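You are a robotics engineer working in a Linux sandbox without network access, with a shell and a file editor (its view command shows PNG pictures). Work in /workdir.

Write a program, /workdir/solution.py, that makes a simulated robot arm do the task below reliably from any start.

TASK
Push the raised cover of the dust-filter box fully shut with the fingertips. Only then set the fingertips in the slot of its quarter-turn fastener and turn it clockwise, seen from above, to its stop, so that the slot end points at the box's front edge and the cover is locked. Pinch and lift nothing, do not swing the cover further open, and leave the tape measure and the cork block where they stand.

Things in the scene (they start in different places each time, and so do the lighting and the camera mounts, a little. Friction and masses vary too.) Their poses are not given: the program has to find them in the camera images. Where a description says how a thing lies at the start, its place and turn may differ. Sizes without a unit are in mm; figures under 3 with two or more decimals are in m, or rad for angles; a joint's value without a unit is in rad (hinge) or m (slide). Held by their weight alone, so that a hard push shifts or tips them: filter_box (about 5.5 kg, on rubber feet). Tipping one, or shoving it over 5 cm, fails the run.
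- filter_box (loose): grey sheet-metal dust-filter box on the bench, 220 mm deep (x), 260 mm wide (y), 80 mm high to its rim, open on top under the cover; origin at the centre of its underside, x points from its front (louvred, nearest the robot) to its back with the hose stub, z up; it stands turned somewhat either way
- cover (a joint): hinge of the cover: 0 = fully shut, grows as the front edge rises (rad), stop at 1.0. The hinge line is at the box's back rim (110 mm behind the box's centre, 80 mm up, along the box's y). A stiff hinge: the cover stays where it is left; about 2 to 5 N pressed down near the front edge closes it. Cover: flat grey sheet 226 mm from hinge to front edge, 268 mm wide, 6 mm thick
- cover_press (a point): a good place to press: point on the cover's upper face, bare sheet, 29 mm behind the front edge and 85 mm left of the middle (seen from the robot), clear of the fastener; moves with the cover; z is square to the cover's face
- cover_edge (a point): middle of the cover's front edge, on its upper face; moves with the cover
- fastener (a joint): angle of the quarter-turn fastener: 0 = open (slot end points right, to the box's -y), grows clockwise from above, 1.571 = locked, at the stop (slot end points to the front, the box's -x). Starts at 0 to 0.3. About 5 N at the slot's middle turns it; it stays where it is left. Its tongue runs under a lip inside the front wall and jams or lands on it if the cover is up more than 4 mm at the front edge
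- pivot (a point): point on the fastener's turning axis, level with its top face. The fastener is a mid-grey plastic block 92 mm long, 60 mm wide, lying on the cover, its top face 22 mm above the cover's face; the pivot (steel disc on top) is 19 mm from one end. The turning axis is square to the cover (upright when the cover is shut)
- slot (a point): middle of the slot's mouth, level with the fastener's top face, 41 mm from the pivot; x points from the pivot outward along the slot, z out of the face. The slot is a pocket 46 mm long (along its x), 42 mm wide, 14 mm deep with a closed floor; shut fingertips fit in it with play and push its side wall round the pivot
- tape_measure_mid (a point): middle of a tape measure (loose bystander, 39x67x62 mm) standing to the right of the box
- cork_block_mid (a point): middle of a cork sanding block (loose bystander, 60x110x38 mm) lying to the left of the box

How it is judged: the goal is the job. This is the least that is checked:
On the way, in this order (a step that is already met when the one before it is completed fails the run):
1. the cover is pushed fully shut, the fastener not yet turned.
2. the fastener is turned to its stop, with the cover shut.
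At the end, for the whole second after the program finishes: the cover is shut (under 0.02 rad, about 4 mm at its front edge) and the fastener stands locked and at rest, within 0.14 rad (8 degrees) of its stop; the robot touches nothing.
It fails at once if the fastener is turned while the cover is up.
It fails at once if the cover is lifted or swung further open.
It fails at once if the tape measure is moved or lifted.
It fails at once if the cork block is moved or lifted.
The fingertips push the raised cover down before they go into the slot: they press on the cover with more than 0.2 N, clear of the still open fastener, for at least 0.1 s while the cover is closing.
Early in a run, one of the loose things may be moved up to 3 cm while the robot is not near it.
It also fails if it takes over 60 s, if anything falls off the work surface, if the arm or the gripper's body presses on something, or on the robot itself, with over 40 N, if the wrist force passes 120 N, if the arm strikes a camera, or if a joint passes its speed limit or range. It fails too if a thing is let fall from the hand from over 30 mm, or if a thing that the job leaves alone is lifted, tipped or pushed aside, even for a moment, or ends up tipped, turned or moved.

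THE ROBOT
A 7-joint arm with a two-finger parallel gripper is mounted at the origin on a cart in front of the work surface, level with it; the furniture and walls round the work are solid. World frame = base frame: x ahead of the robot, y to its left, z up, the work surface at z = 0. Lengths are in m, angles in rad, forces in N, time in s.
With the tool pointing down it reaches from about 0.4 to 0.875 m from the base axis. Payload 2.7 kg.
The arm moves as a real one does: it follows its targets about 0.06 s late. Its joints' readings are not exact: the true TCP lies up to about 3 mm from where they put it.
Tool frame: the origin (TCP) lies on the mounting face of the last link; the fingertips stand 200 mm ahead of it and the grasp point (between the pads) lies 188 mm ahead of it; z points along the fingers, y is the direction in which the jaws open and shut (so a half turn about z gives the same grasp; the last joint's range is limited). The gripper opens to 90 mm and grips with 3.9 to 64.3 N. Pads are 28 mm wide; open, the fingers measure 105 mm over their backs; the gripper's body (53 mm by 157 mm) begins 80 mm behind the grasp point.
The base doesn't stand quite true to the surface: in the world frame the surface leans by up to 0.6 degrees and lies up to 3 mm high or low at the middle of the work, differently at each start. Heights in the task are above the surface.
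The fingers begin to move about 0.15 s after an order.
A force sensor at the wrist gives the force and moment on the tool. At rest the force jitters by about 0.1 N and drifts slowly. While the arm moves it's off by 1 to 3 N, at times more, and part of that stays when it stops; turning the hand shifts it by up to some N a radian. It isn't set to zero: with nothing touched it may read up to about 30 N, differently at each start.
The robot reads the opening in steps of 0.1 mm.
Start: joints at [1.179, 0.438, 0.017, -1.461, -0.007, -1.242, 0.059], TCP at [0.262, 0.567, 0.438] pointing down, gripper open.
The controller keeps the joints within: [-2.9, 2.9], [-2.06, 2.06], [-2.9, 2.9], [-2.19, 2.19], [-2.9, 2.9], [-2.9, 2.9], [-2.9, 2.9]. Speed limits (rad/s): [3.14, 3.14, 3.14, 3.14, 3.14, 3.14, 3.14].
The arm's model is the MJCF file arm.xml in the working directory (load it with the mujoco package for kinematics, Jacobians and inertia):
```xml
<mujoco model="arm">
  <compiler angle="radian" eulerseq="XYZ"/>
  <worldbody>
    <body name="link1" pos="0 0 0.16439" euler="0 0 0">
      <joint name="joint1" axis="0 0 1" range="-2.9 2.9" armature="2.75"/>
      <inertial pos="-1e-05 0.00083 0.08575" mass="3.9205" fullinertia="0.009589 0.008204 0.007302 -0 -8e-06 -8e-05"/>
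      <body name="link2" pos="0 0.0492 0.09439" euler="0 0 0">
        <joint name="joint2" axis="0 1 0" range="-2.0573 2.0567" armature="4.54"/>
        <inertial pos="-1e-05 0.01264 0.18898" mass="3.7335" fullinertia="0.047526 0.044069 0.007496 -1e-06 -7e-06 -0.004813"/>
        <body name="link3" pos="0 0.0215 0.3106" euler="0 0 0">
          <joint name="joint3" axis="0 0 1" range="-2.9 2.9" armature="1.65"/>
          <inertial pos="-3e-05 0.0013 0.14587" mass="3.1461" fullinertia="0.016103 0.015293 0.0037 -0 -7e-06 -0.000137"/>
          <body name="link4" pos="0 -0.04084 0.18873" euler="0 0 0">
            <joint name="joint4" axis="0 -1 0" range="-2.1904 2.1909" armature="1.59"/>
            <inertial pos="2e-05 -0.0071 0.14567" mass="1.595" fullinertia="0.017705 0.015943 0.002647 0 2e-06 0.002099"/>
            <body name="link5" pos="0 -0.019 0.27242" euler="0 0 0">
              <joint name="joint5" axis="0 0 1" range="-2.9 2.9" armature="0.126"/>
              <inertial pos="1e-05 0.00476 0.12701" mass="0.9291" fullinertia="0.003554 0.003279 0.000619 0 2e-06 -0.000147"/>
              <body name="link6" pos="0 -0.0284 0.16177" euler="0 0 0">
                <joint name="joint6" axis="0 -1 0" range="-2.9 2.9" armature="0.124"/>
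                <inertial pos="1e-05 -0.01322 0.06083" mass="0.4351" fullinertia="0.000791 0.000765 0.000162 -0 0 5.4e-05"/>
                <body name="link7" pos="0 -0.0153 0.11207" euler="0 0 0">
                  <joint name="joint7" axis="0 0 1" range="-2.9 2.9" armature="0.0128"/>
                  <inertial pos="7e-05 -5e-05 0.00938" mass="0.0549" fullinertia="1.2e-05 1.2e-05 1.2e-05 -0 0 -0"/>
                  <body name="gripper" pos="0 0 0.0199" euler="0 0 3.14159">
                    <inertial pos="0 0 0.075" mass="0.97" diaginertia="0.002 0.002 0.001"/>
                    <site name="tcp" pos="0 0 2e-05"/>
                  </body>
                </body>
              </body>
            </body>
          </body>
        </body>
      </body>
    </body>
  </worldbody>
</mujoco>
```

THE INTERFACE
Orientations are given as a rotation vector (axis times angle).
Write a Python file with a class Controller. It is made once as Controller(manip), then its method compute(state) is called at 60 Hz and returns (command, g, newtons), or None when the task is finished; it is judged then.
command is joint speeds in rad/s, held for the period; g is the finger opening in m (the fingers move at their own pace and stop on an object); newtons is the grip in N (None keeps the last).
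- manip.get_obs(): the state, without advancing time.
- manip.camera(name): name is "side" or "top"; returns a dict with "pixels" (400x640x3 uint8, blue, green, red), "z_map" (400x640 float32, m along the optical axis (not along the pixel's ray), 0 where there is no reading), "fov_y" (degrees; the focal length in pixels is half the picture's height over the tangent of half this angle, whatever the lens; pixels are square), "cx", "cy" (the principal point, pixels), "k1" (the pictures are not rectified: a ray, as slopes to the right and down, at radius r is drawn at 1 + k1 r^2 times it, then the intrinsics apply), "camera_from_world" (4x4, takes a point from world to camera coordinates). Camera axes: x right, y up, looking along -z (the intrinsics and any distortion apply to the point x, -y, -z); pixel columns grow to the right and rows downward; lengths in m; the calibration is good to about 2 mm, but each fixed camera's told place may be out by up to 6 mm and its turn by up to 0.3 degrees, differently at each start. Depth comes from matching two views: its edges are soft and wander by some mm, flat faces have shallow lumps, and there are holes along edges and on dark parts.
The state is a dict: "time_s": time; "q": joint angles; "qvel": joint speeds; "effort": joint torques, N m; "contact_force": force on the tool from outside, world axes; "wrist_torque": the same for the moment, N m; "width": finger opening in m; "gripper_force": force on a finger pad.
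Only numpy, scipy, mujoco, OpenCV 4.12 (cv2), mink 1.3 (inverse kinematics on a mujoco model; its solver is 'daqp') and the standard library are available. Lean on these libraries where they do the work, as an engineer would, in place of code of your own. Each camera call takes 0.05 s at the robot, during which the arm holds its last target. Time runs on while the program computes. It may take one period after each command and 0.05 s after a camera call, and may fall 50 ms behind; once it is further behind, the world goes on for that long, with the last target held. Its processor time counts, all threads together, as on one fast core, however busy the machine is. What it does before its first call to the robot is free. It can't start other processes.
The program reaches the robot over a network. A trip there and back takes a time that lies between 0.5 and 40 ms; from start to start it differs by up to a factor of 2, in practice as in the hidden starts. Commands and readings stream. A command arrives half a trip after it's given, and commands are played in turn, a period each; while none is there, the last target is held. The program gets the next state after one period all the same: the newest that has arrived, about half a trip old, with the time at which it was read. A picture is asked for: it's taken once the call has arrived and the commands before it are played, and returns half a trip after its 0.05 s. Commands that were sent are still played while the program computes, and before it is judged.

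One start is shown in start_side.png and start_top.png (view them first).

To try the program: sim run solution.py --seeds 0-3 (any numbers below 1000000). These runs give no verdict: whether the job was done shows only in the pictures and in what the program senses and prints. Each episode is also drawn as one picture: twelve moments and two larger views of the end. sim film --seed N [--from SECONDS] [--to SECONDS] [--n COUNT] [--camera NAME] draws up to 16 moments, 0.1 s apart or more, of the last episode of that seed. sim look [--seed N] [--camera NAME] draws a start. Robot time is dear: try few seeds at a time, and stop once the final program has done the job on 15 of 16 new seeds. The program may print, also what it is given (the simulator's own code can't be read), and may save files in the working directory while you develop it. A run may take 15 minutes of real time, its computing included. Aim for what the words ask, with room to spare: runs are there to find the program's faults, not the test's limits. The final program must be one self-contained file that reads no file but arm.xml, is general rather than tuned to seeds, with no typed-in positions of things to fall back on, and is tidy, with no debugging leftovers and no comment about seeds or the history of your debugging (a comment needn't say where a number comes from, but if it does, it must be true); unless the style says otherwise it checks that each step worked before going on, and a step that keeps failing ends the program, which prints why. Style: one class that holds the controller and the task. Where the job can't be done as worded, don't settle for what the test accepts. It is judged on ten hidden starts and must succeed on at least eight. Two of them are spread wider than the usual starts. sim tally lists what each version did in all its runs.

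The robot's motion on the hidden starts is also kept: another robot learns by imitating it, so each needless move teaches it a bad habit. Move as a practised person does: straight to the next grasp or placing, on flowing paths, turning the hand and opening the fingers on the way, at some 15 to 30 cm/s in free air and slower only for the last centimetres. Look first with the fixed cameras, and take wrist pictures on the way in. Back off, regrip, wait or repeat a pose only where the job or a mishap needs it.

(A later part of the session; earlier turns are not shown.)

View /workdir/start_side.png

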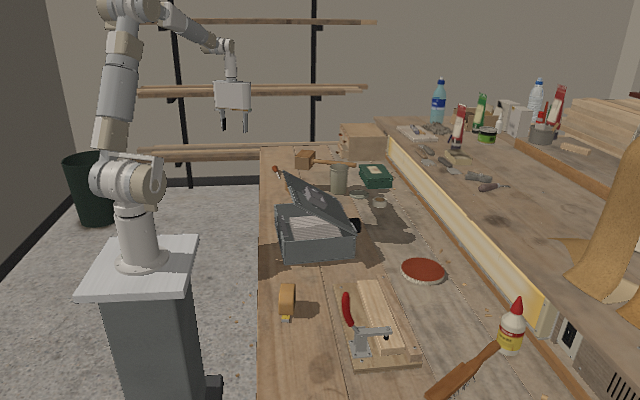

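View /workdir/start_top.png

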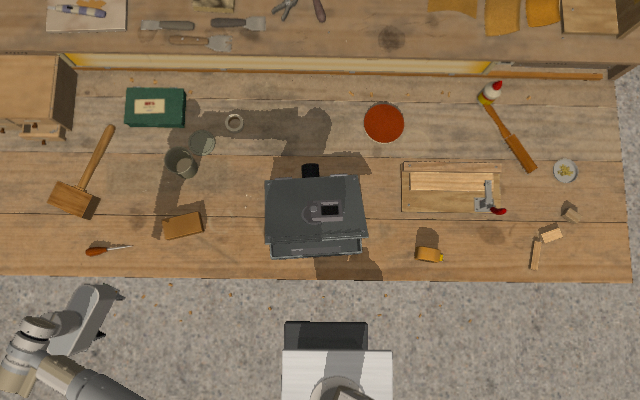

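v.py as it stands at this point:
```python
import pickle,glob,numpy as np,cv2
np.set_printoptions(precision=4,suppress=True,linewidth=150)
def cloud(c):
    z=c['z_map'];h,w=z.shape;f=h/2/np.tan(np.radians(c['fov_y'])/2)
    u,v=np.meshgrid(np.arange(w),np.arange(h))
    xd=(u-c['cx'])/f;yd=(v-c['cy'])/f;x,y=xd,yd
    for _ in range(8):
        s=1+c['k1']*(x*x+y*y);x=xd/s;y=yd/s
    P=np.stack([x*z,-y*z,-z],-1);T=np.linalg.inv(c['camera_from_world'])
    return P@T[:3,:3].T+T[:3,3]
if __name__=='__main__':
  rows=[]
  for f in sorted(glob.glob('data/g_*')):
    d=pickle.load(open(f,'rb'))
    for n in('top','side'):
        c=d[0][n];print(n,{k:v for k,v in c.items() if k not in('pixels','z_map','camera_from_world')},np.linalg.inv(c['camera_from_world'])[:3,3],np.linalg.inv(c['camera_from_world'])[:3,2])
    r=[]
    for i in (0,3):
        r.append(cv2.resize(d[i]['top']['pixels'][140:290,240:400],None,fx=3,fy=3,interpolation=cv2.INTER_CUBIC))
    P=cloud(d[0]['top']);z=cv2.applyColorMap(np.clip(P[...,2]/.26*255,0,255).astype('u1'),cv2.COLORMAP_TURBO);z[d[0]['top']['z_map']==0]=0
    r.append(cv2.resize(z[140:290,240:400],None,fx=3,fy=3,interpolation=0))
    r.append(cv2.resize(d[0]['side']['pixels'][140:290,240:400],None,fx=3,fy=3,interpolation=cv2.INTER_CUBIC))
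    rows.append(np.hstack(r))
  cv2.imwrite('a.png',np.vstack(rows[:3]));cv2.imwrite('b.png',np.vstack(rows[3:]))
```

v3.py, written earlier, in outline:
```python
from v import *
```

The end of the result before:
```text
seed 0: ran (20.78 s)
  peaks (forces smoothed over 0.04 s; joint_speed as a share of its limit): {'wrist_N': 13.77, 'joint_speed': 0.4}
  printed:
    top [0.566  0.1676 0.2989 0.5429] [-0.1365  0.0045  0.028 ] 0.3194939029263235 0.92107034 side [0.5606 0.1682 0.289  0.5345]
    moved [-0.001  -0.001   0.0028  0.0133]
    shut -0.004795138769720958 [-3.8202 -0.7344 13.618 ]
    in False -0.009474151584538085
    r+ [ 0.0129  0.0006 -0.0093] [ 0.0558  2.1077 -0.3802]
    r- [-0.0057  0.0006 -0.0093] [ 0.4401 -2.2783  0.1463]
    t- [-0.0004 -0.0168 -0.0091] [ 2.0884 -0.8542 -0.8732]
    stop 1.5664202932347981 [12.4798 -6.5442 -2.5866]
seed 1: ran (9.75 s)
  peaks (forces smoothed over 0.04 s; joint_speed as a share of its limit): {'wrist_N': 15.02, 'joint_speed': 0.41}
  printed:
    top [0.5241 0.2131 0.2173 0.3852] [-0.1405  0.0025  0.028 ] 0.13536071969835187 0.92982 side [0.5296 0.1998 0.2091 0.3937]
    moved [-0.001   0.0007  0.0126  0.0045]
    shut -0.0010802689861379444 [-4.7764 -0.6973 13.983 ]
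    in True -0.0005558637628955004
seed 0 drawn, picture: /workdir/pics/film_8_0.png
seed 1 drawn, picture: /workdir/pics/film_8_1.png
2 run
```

```bash
cd /workdir; python -c "import matplotlib" ; cat > p.py <<'E'
import sys
from v import *
def plot(f):
    r=pickle.load(open(f,'rb'));L=np.array([l[1] for l in r['log']]);ph=[l[0] for l in r['log']]
    W=1900;im=np.full((620,W,3),255,'u1');t=L[:,0];X=t/t[-1]*(W-20)+10
    F=L[:,8:11]-L[0,8:11]
    for k in range(-20,21,5): cv2.line(im,(0,220-k*10),(W,220-k*10),(210,)*3)
    for i,c in enumerate([(0,0,255),(0,160,0),(255,0,0)]): cv2.polylines(im,[np.int32(np.c_[X,220-F[:,i]*10])],False,c)
    v=np.linalg.norm(L[2:,5:8]-L[:-2,5:8],axis=1)/np.maximum(t[2:]-t[:-2],1e-3);cv2.polylines(im,[np.int32(np.c_[X[1:-1],610-v*500])],False,(0,0,0))
    for i in range(len(ph)):
        if i==0 or ph[i]!=ph[i-1]: cv2.line(im,(int(X[i]),0),(int(X[i]),620),(200,200,200));cv2.putText(im,'%s %.1f'%(ph[i],t[i]),(int(X[i]),15+i%4*14),0,.45,(0,0,0))
    return im
if __name__=='__main__':
    fs=sorted(glob.glob('data/r_*'))[-int(sys.argv[1]):]
    cv2.imwrite('a.png',np.vstack([plot(f) for f in fs]))
    rows=[]
    for f in fs:
        r=pickle.load(open(f,'rb'))
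        for n,s in(('top',np.s_[130:300,210:400]),('side',np.s_[110:280,220:410])):
            rows.append(np.hstack([cv2.resize(r['views'][k][n]['pixels'][s],None,fx=2.6,fy=2.6,interpolation=2) for k in [k for k in r['views'] if k not in('start','stop')][:4]]))
    cv2.imwrite('b.png',np.vstack(rows))
E
python p.py 2
```

View /workdir/a.png

View /workdir/b.png

```text
Traceback (most recent call last):
  File "<string>", line 1, in <module>
    import matplotlib
ModuleNotFoundError: No module named 'matplotlib'
```

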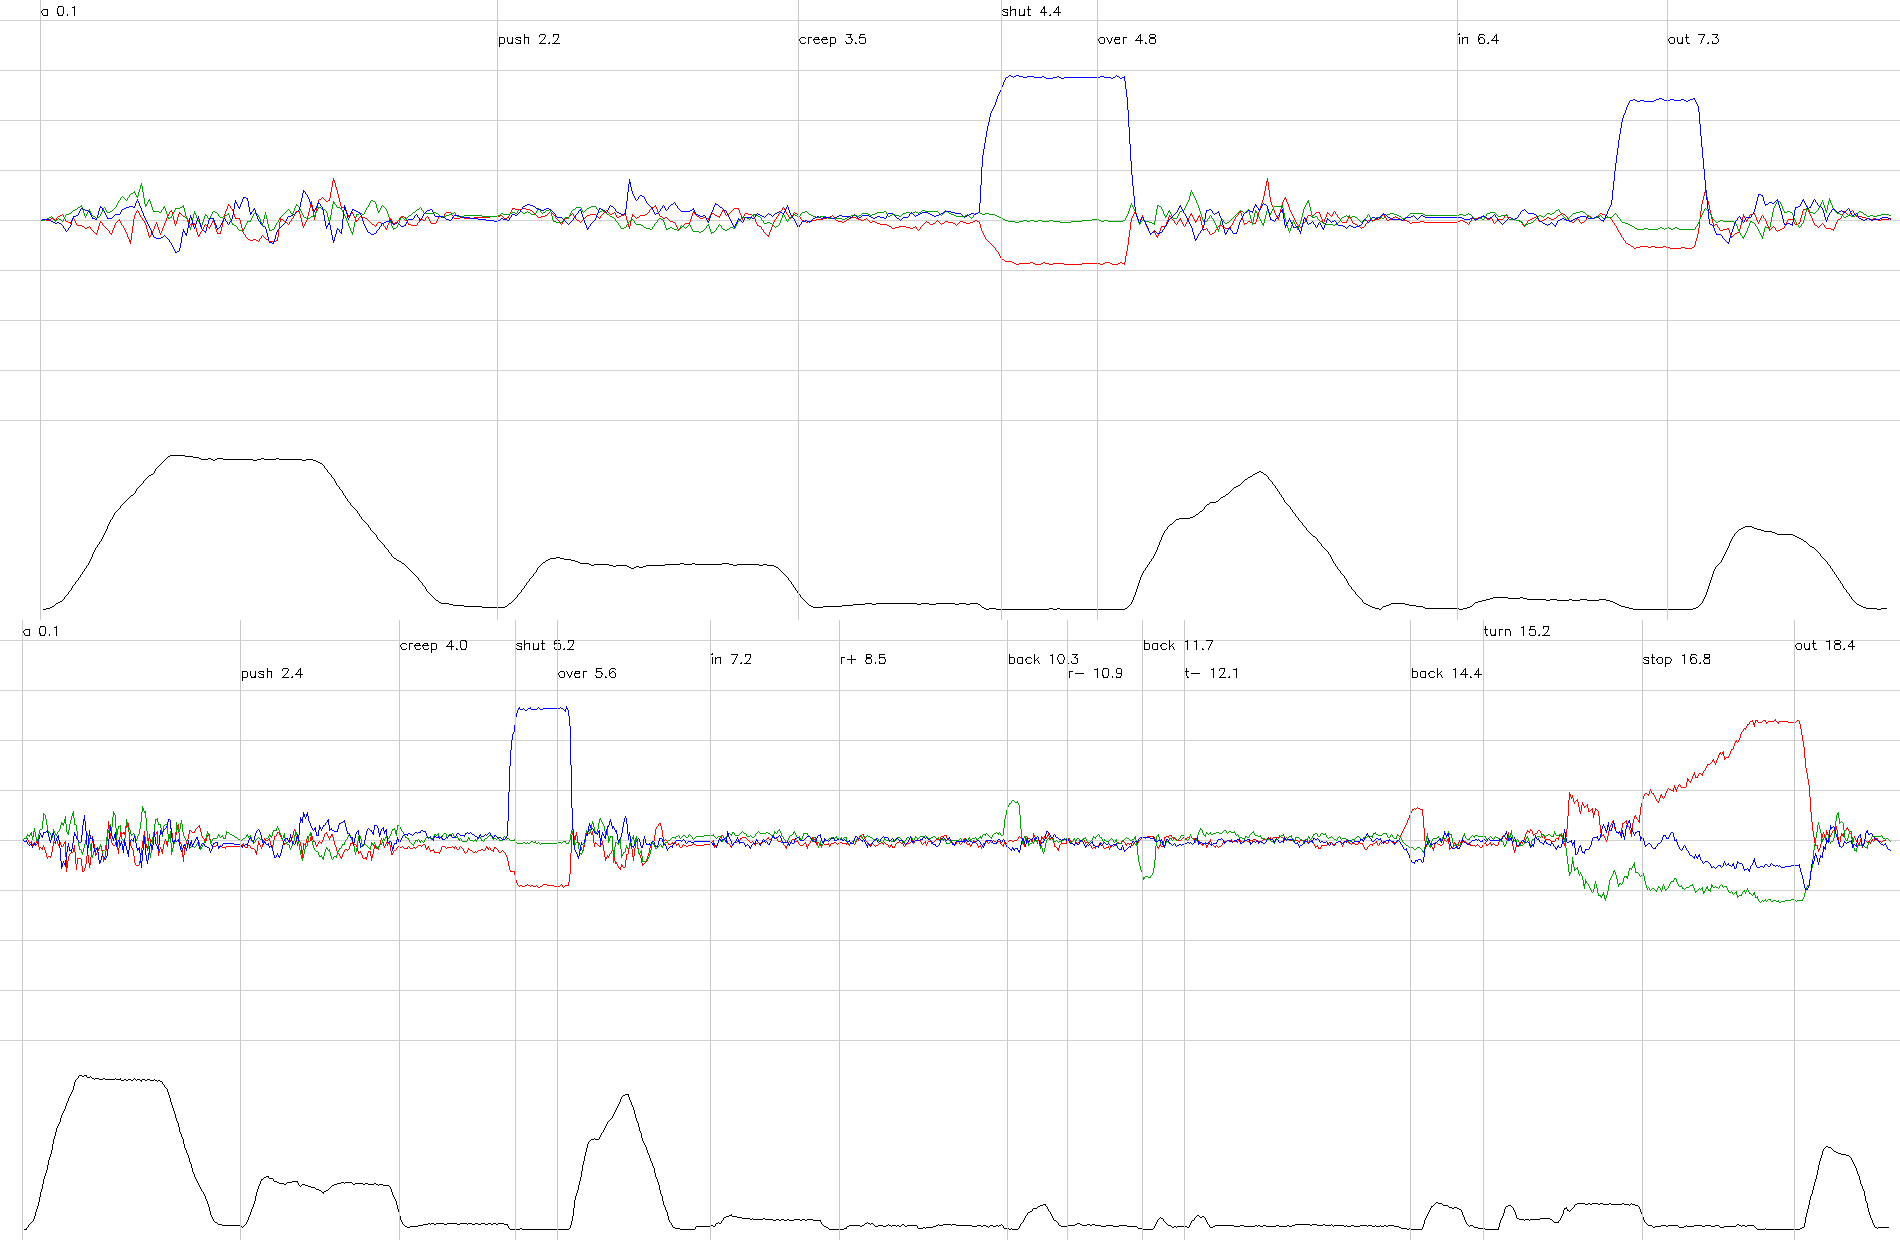

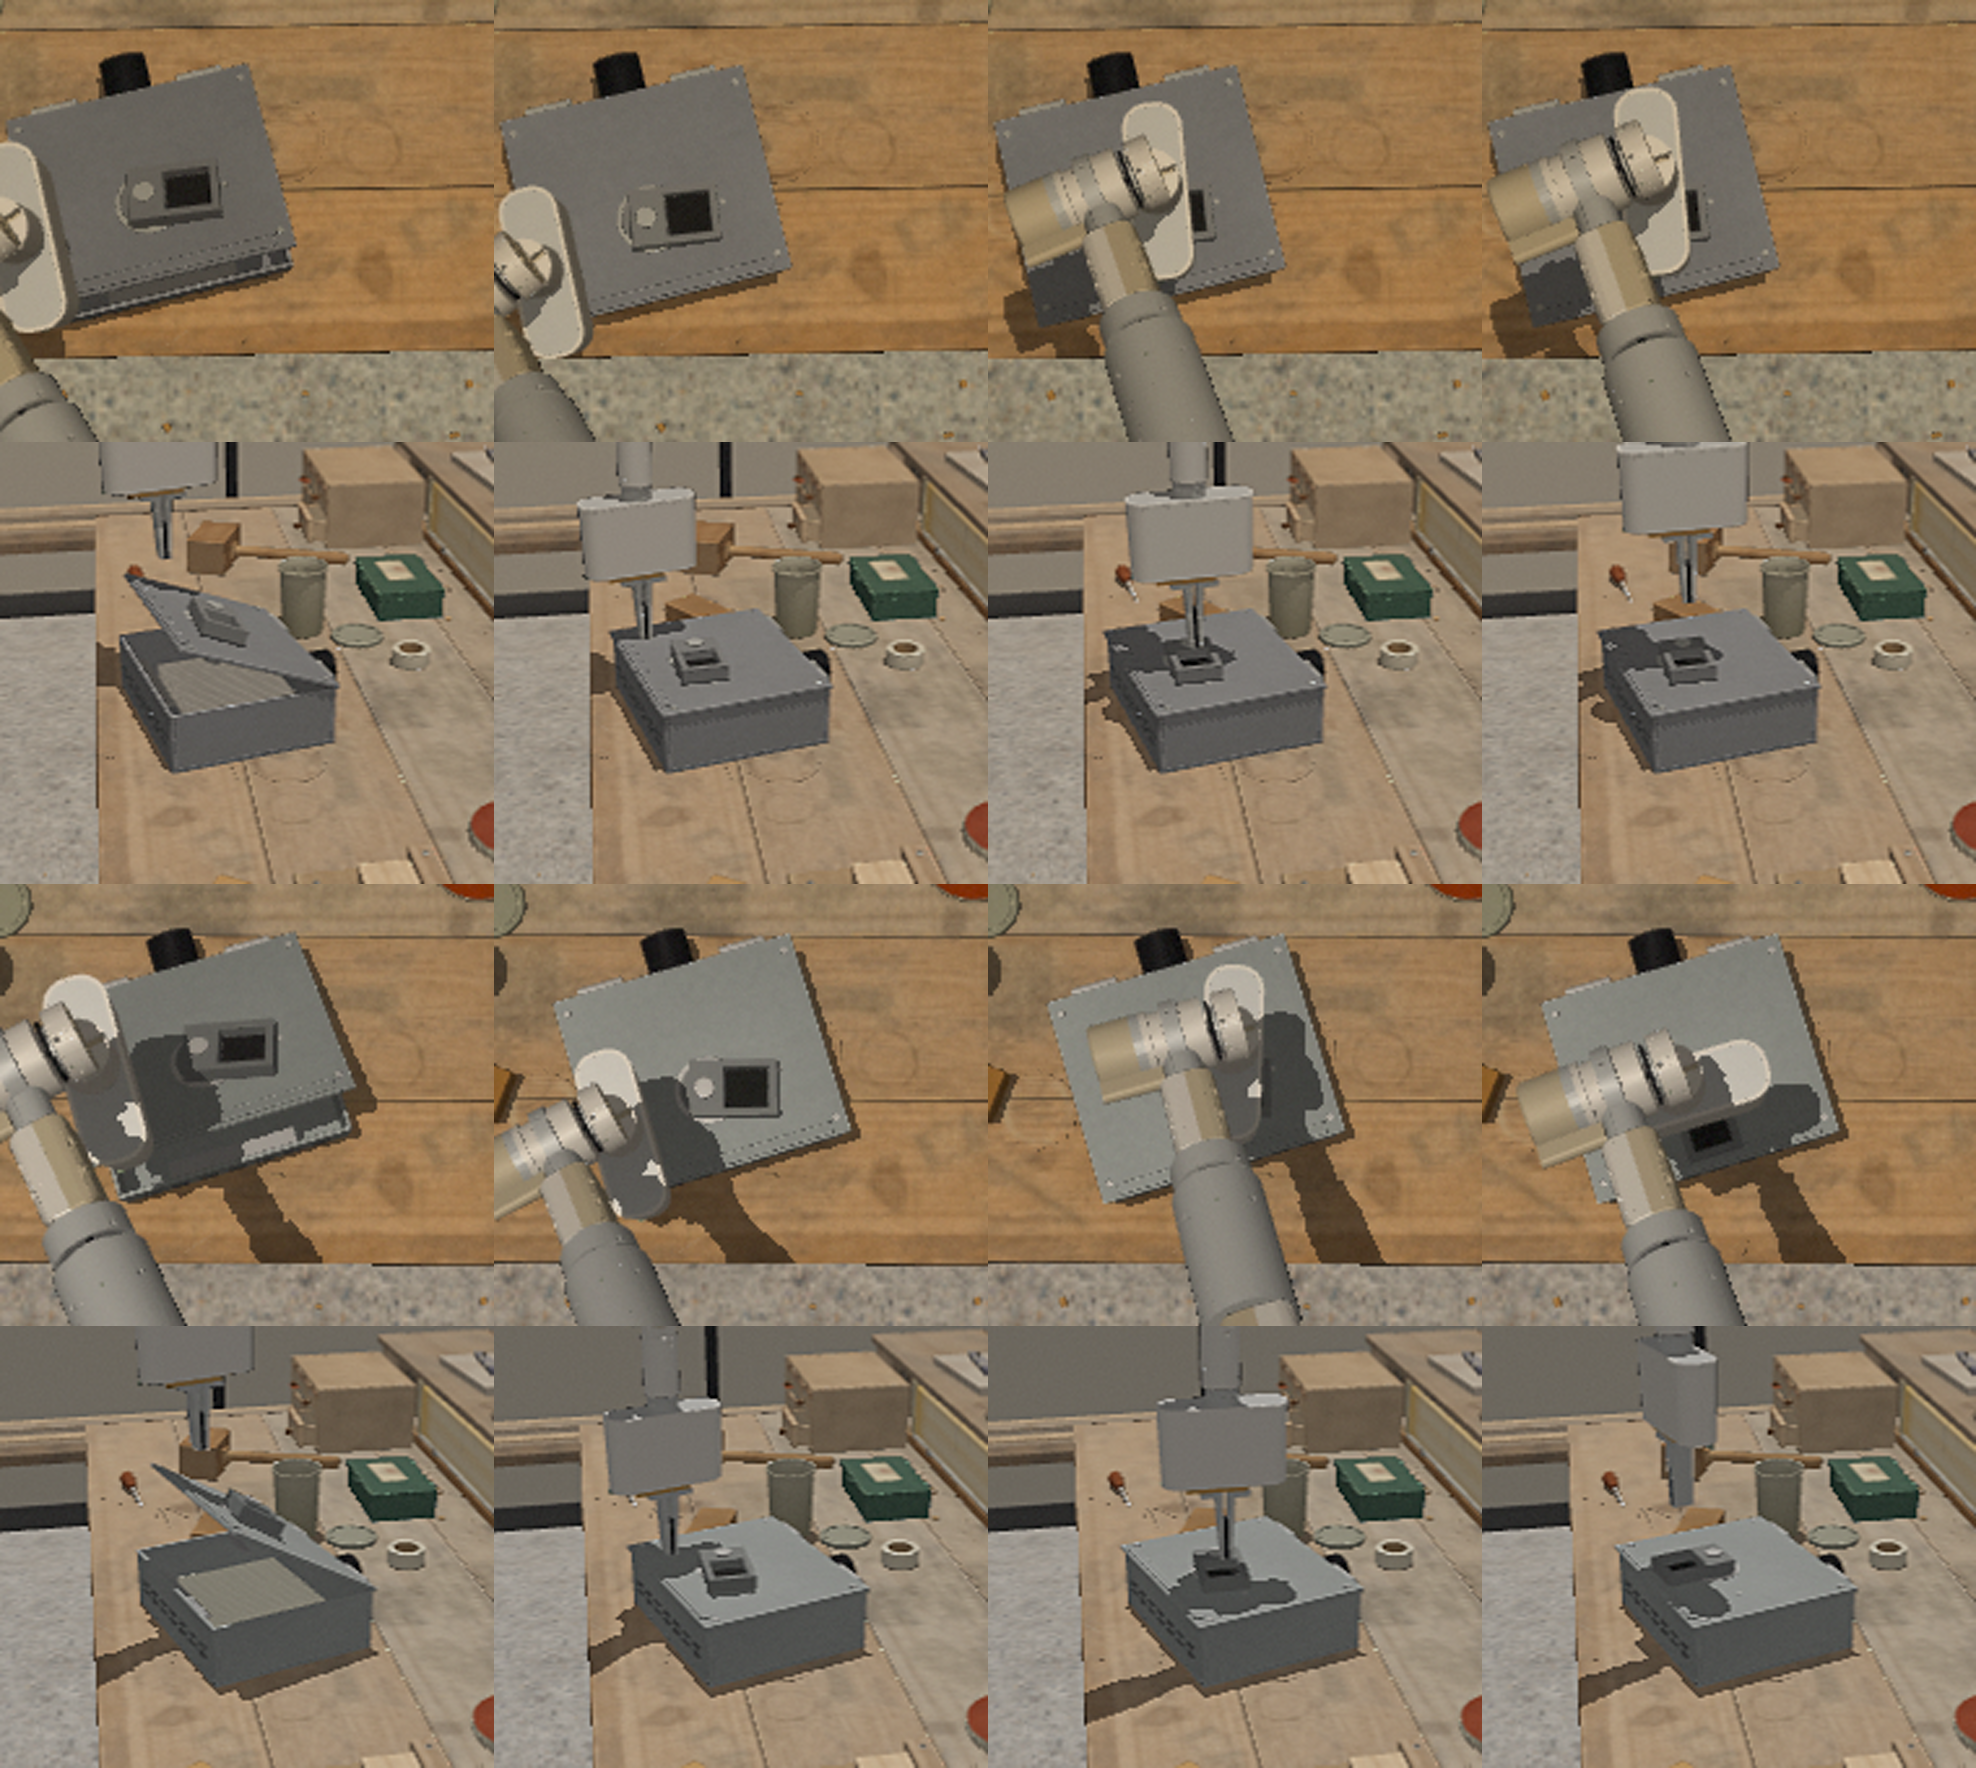

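```bash
cd /workdir; cat > q.py <<'E'
from v3 import *
import mujoco
m=mujoco.MjModel.from_xml_path('arm.xml');D=mujoco.MjData(m)
fs=sorted(glob.glob('data/r_*'))
r=pickle.load(open(fs[-1],'rb'))
for ph,l in r['log'][::8]:
    if ph in('creep','shut','over','in','turn','stop','out'): print(ph,round(l[0],2),round(r['box'][2]-l[4],2),((l[5:8]-l[1:4])*1000).round(1),(l[8:11]-r['log'][0][1][8:11]).round(1),(l[11:14]-r['log'][0][1][11:14]).round(2))
rows=[]
for f in fs:
    r=pickle.load(open(f,'rb'));o=[];o2=[]
    for k in('hover','shut','over'):
        v=r['views'][k];D.qpos[:]=v['st']['q'];mujoco.mj_kinematics(m,D);R=D.site_xmat[0].reshape(3,3);p=D.site_xpos[0]
        g=np.arange(-100,100,.5)/1000;A,B=np.meshgrid(-g,g,indexing='ij')
        for n in('top','side'):
            c=v[n];P=(cloud(c)-p)@R;ok=(c['z_map']>0)&(abs(P[...,0])<.045)&(abs(P[...,1])<.1)
            if n=='top':
                s=ok&(abs(P[...,2])<.03)&(abs(P[...,0])<.018)&(abs(P[...,1])>.04)&(abs(P[...,1])<.07);print(k,'top z',np.median(P[s][:,2]),s.sum());z=np.median(P[s][:,2])
                W=p+np.stack([-B,A,A*0+z],-1)@R.T
                im=cv2.remap(c['pixels'],*proj(c,W),2);cv2.rectangle(im,(200-53,200-157),(200+53,200+157),(0,0,255));o.append(im)
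                im=cv2.remap(P[...,2].astype('f4'),*proj(c,W),0);im=cv2.applyColorMap(np.clip(128+im*2500,0,255).astype('u1'),cv2.COLORMAP_TURBO);cv2.rectangle(im,(200-53,200-157),(200+53,200+157),(0,0,0));o2.append(im)
            else:
                s=ok&(abs(P[...,2]-.06)<.03)&(abs(P[...,1])<.045);print('side x',np.median(P[s][:,0]));x=np.median(P[s][:,0])
                W=p+np.stack([A*0+x,B,.08-A],-1)@R.T
                im=cv2.remap(c['pixels'],*proj(c,W),2);cv2.rectangle(im,(200-157,40),(200+157,256),(0,0,255));o.append(im)
                im=cv2.remap(P[...,0].astype('f4'),*proj(c,W),0);im=cv2.applyColorMap(np.clip(128+im*2500,0,255).astype('u1'),cv2.COLORMAP_TURBO);cv2.rectangle(im,(200-157,40),(200+157,256),(0,0,0));o2.append(im)
    rows+=[np.hstack(o),np.hstack(o2)]
cv2.imwrite('a.png',np.vstack(rows))
E
python q.py
```

View /workdir/a.png

```text
creep 4.12 0.0 [0.4 0.2 0.9] [-0.8 -0.3  0.5] [-0.01  0.11  0.  ]
creep 4.26 0.0 [0.8 0.4 1.7] [-0.4 -0.3  0.9] [-0.    0.11  0.01]
creep 4.39 0.0 [0.8 0.3 1.7] [-1.3  0.4  0.2] [0.04 0.13 0.01]
creep 4.53 0.0 [0.7 0.3 1.5] [-0.7  0.6  0.4] [0.05 0.14 0.01]
creep 4.66 0.0 [0.7 0.2 1.5] [-0.9 -0.1  0.5] [0.06 0.15 0.01]
creep 4.79 0.0 [0.7 0.2 1.4] [-1.2  0.1  0.3] [0.07 0.16 0.01]
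creep 4.92 0.0 [0.6 0.2 1.4] [-1.   0.3  0.6] [0.09 0.16 0.  ]
creep 5.06 0.0 [0.7 0.2 1.4] [-1.1 -0.   0.2] [0.06 0.17 0.  ]
creep 5.19 0.0 [0.7 0.2 2. ] [-3.1  0.  10.8] [0.08 0.61 0.01]
shut 5.32 0.0 [0.7 0.2 2. ] [-4.5 -0.3 13. ] [-0.03  0.95  0.02]
shut 5.46 0.0 [0.7 0.2 2. ] [-4.7 -0.5 13. ] [-0.02  0.94  0.01]
over 5.72 0.0 [ 0.6  0.3 -1.5] [-4.6 -0.1 12.9] [-0.03  0.94  0.01]
over 5.85 0.01 [ -3.2   0.6 -13.4] [-0.5 -0.4 -1.9] [ 0.05  0.04 -0.  ]
over 5.98 0.03 [ -8.    6.3 -15.3] [0.5 1.3 1. ] [0.11 0.02 0.  ]
over 6.12 0.08 [ -9.5  11.9 -10.7] [-1.3  1.3  0.2] [0.1  0.04 0.01]
over 6.25 0.16 [-10.8  16.1  -5.4] [-2.2 -0.2  0.9] [0.09 0.03 0.01]
over 6.38 0.24 [-9.3 16.1  3.2] [-0.4 -0.9  0.8] [ 0. -0.  0.]
over 6.52 0.3 [-6.9  9.8  7. ] [-2.5 -2.1 -0.8] [-0.04  0.01  0.  ]
over 6.65 0.32 [-2.7  3.4  6.1] [ 1.1 -0.9 -0.7] [-0.03 -0.02  0.  ]
over 6.78 0.32 [0.9 1.3 1.9] [-0.5 -0.1 -0.8] [ 0.01 -0.01  0.  ]
over 6.92 0.32 [1.3 1.5 1.4] [-0.7  0.3 -0.2] [ 0.02  0.03 -0.01]
over 7.05 0.32 [1.4 1.5 1.4] [-0.5  0.2 -0.1] [0.03 0.02 0.  ]
in 7.31 0.32 [2.3 0.1 3.5] [0.2 0.4 0.2] [ 0.03 -0.01 -0.  ]
in 7.44 0.32 [ 1.7 -0.3  3. ] [-0.6  0.7 -0.6] [0.01 0.   0.  ]
in 7.58 0.32 [ 1.1 -0.5  2.4] [ 0.3  0.6 -0.7] [0.03 0.   0.  ]
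in 7.71 0.32 [ 0.9 -0.6  2.2] [-0.2  0.8 -0.3] [0.03 0.   0.01]
in 7.84 0.32 [ 0.8 -0.6  2. ] [0.2 0.4 0.1] [ 0.03 -0.    0.  ]
in 7.98 0.32 [ 0.8 -0.6  2. ] [-0.6  0.  -0.3] [0.01 0.01 0.  ]
in 8.11 0.32 [ 0.7 -0.7  2. ] [-0.1  0.3  0.2] [ 0.04 -0.   -0.  ]
in 8.24 0.32 [ 0.7 -0.7  2. ] [-0.2  0.2  0.3] [0.03 0.01 0.01]
in 8.38 0.32 [ 0.7 -0.7  0.8] [-0.4 -0.3 -0.4] [0.02 0.01 0.01]
in 8.51 0.32 [ 0.6 -0.8  0.5] [-0.4  0.3 -0.1] [0.03 0.02 0.  ]
turn 15.18 0.32 [0.9 0.6 0.8] [-0.5  0.3  0.1] [0.01 0.01 0.01]
turn 15.31 0.32 [3.6 0.5 0.8] [-0.5  0.3 -0. ] [0.03 0.01 0.  ]
turn 15.44 0.32 [ 3.1 -0.5 -0.9] [ 0.2  0.  -0.1] [0.03 0.01 0.  ]
turn 15.58 0.32 [ 1.8 -1.7 -1.5] [-0.3 -0.5 -0.1] [ 0.01  0.   -0.  ]
turn 15.71 0.32 [ 2.1 -2.  -0.3] [0.7 0.2 0.4] [ 0.01 -0.01 -0.  ]
turn 15.84 0.32 [ 1.9 -1.1  0.5] [ 0.   0.6 -0.4] [0.02 0.02 0.01]
turn 15.98 0.4 [ 3.3 -1.4  0.7] [ 0.4  0.6 -0.6] [ 0.01 -0.02  0.01]
turn 16.11 0.56 [ 4.8 -1.6  1. ] [ 3.6 -3.1 -0. ] [-0.63 -0.69  0.07]
turn 16.24 0.71 [ 4.1 -2.1  1. ] [ 3.6 -4.4 -0.9] [-0.8  -0.52  0.05]
turn 16.38 0.87 [ 3.3 -2.4  1. ] [ 1.  -5.5  0.3] [-0.91 -0.35  0.06]
turn 16.51 1.02 [ 2.7 -2.6  1. ] [ 1.9 -3.2  1.8] [-0.92 -0.27  0.05]
turn 16.64 1.18 [ 2.3 -2.7  1.1] [ 2.  -3.7  1.4] [-0.9  -0.27  0.06]
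turn 16.77 1.3 [ 1.8 -1.4  1.1] [ 1.8 -3.5  0.8] [-0.9  -0.5   0.04]
stop 16.91 1.33 [1.6 0.  1.1] [ 4.7 -4.9 -0.7] [-1.03 -0.74  0.03]
stop 17.04 1.36 [ 1.7 -0.3  1.1] [ 4.4 -5.   0.5] [-0.97 -0.83  0.04]
stop 17.18 1.39 [ 1.8 -0.5  1.1] [ 5.2 -4.4 -0.3] [-1.02 -1.    0.04]
stop 17.31 1.42 [ 1.8 -0.9  1.2] [ 5.8 -4.6 -1.6] [-1.01 -1.24  0.03]
stop 17.44 1.45 [ 1.8 -1.1  1.2] [ 6.8 -5.4 -2.4] [-1.07 -1.36  0.03]
stop 17.58 1.48 [ 1.9 -1.3  1.2] [ 7.9 -4.7 -2.8] [-1.15 -1.64  0.02]
stop 17.71 1.51 [ 1.8 -1.8  1.3] [ 8.5 -5.3 -2.5] [-1.16 -1.89  0.03]
stop 17.84 1.54 [ 1.9 -2.1  1.3] [10.8 -5.2 -2.5] [-1.25 -2.16  0.02]
stop 17.98 1.57 [ 1.8 -2.   1.3] [11.9 -5.7 -2.4] [-1.38 -2.49  0.  ]
stop 18.11 1.57 [ 1.8 -2.   1.4] [11.9 -6.  -2.6] [-1.33 -2.37  0.02]
stop 18.24 1.57 [ 1.8 -2.   1.3] [11.9 -6.1 -2.8] [-1.34 -2.36  0.02]
out 18.49 1.57 [ 1.6 -1.7 -4.4] [ 7.5 -5.  -5. ] [-1.16 -1.38  0.04]
out 18.62 1.57 [ -2.8  -2.3 -12.1] [-1.1  1.7 -2.4] [-0.04  0.12  0.03]
out 18.76 1.57 [ -1.5  -0.9 -11.1] [ 0.6 -0.2  1.1] [-0.04  0.04  0.03]
out 18.89 1.57 [ -1.4   0.1 -10.5] [ 1.   0.3 -0.2] [-0.06  0.04  0.03]
out 19.02 1.57 [-1.2  0.7 -5.9] [-0.3 -0.5  0. ] [-0.04  0.05  0.02]
out 19.16 1.57 [-0.3  1.7  0.2] [-0.4  0.   0.7] [-0.03  0.06  0.02]
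out 19.29 1.57 [-0.4  1.9  0.9] [-0.1  0.2 -0.5] [-0.02  0.07  0.03]
hover top z -0.00063841069830936 466
side x -0.03014871034611726
shut top z -0.00033873606293276487 399
side x -0.030828507807929846
over top z -0.00022142769966703867 382
side x -0.0294698574728355
hover top z -0.004929748707284165 362
side x -0.02569191322315474
shut top z -0.0042353089590618 337
side x -0.02599937495727738
over top z -0.005424792443006431 206
side x -0.028116996149676495
```

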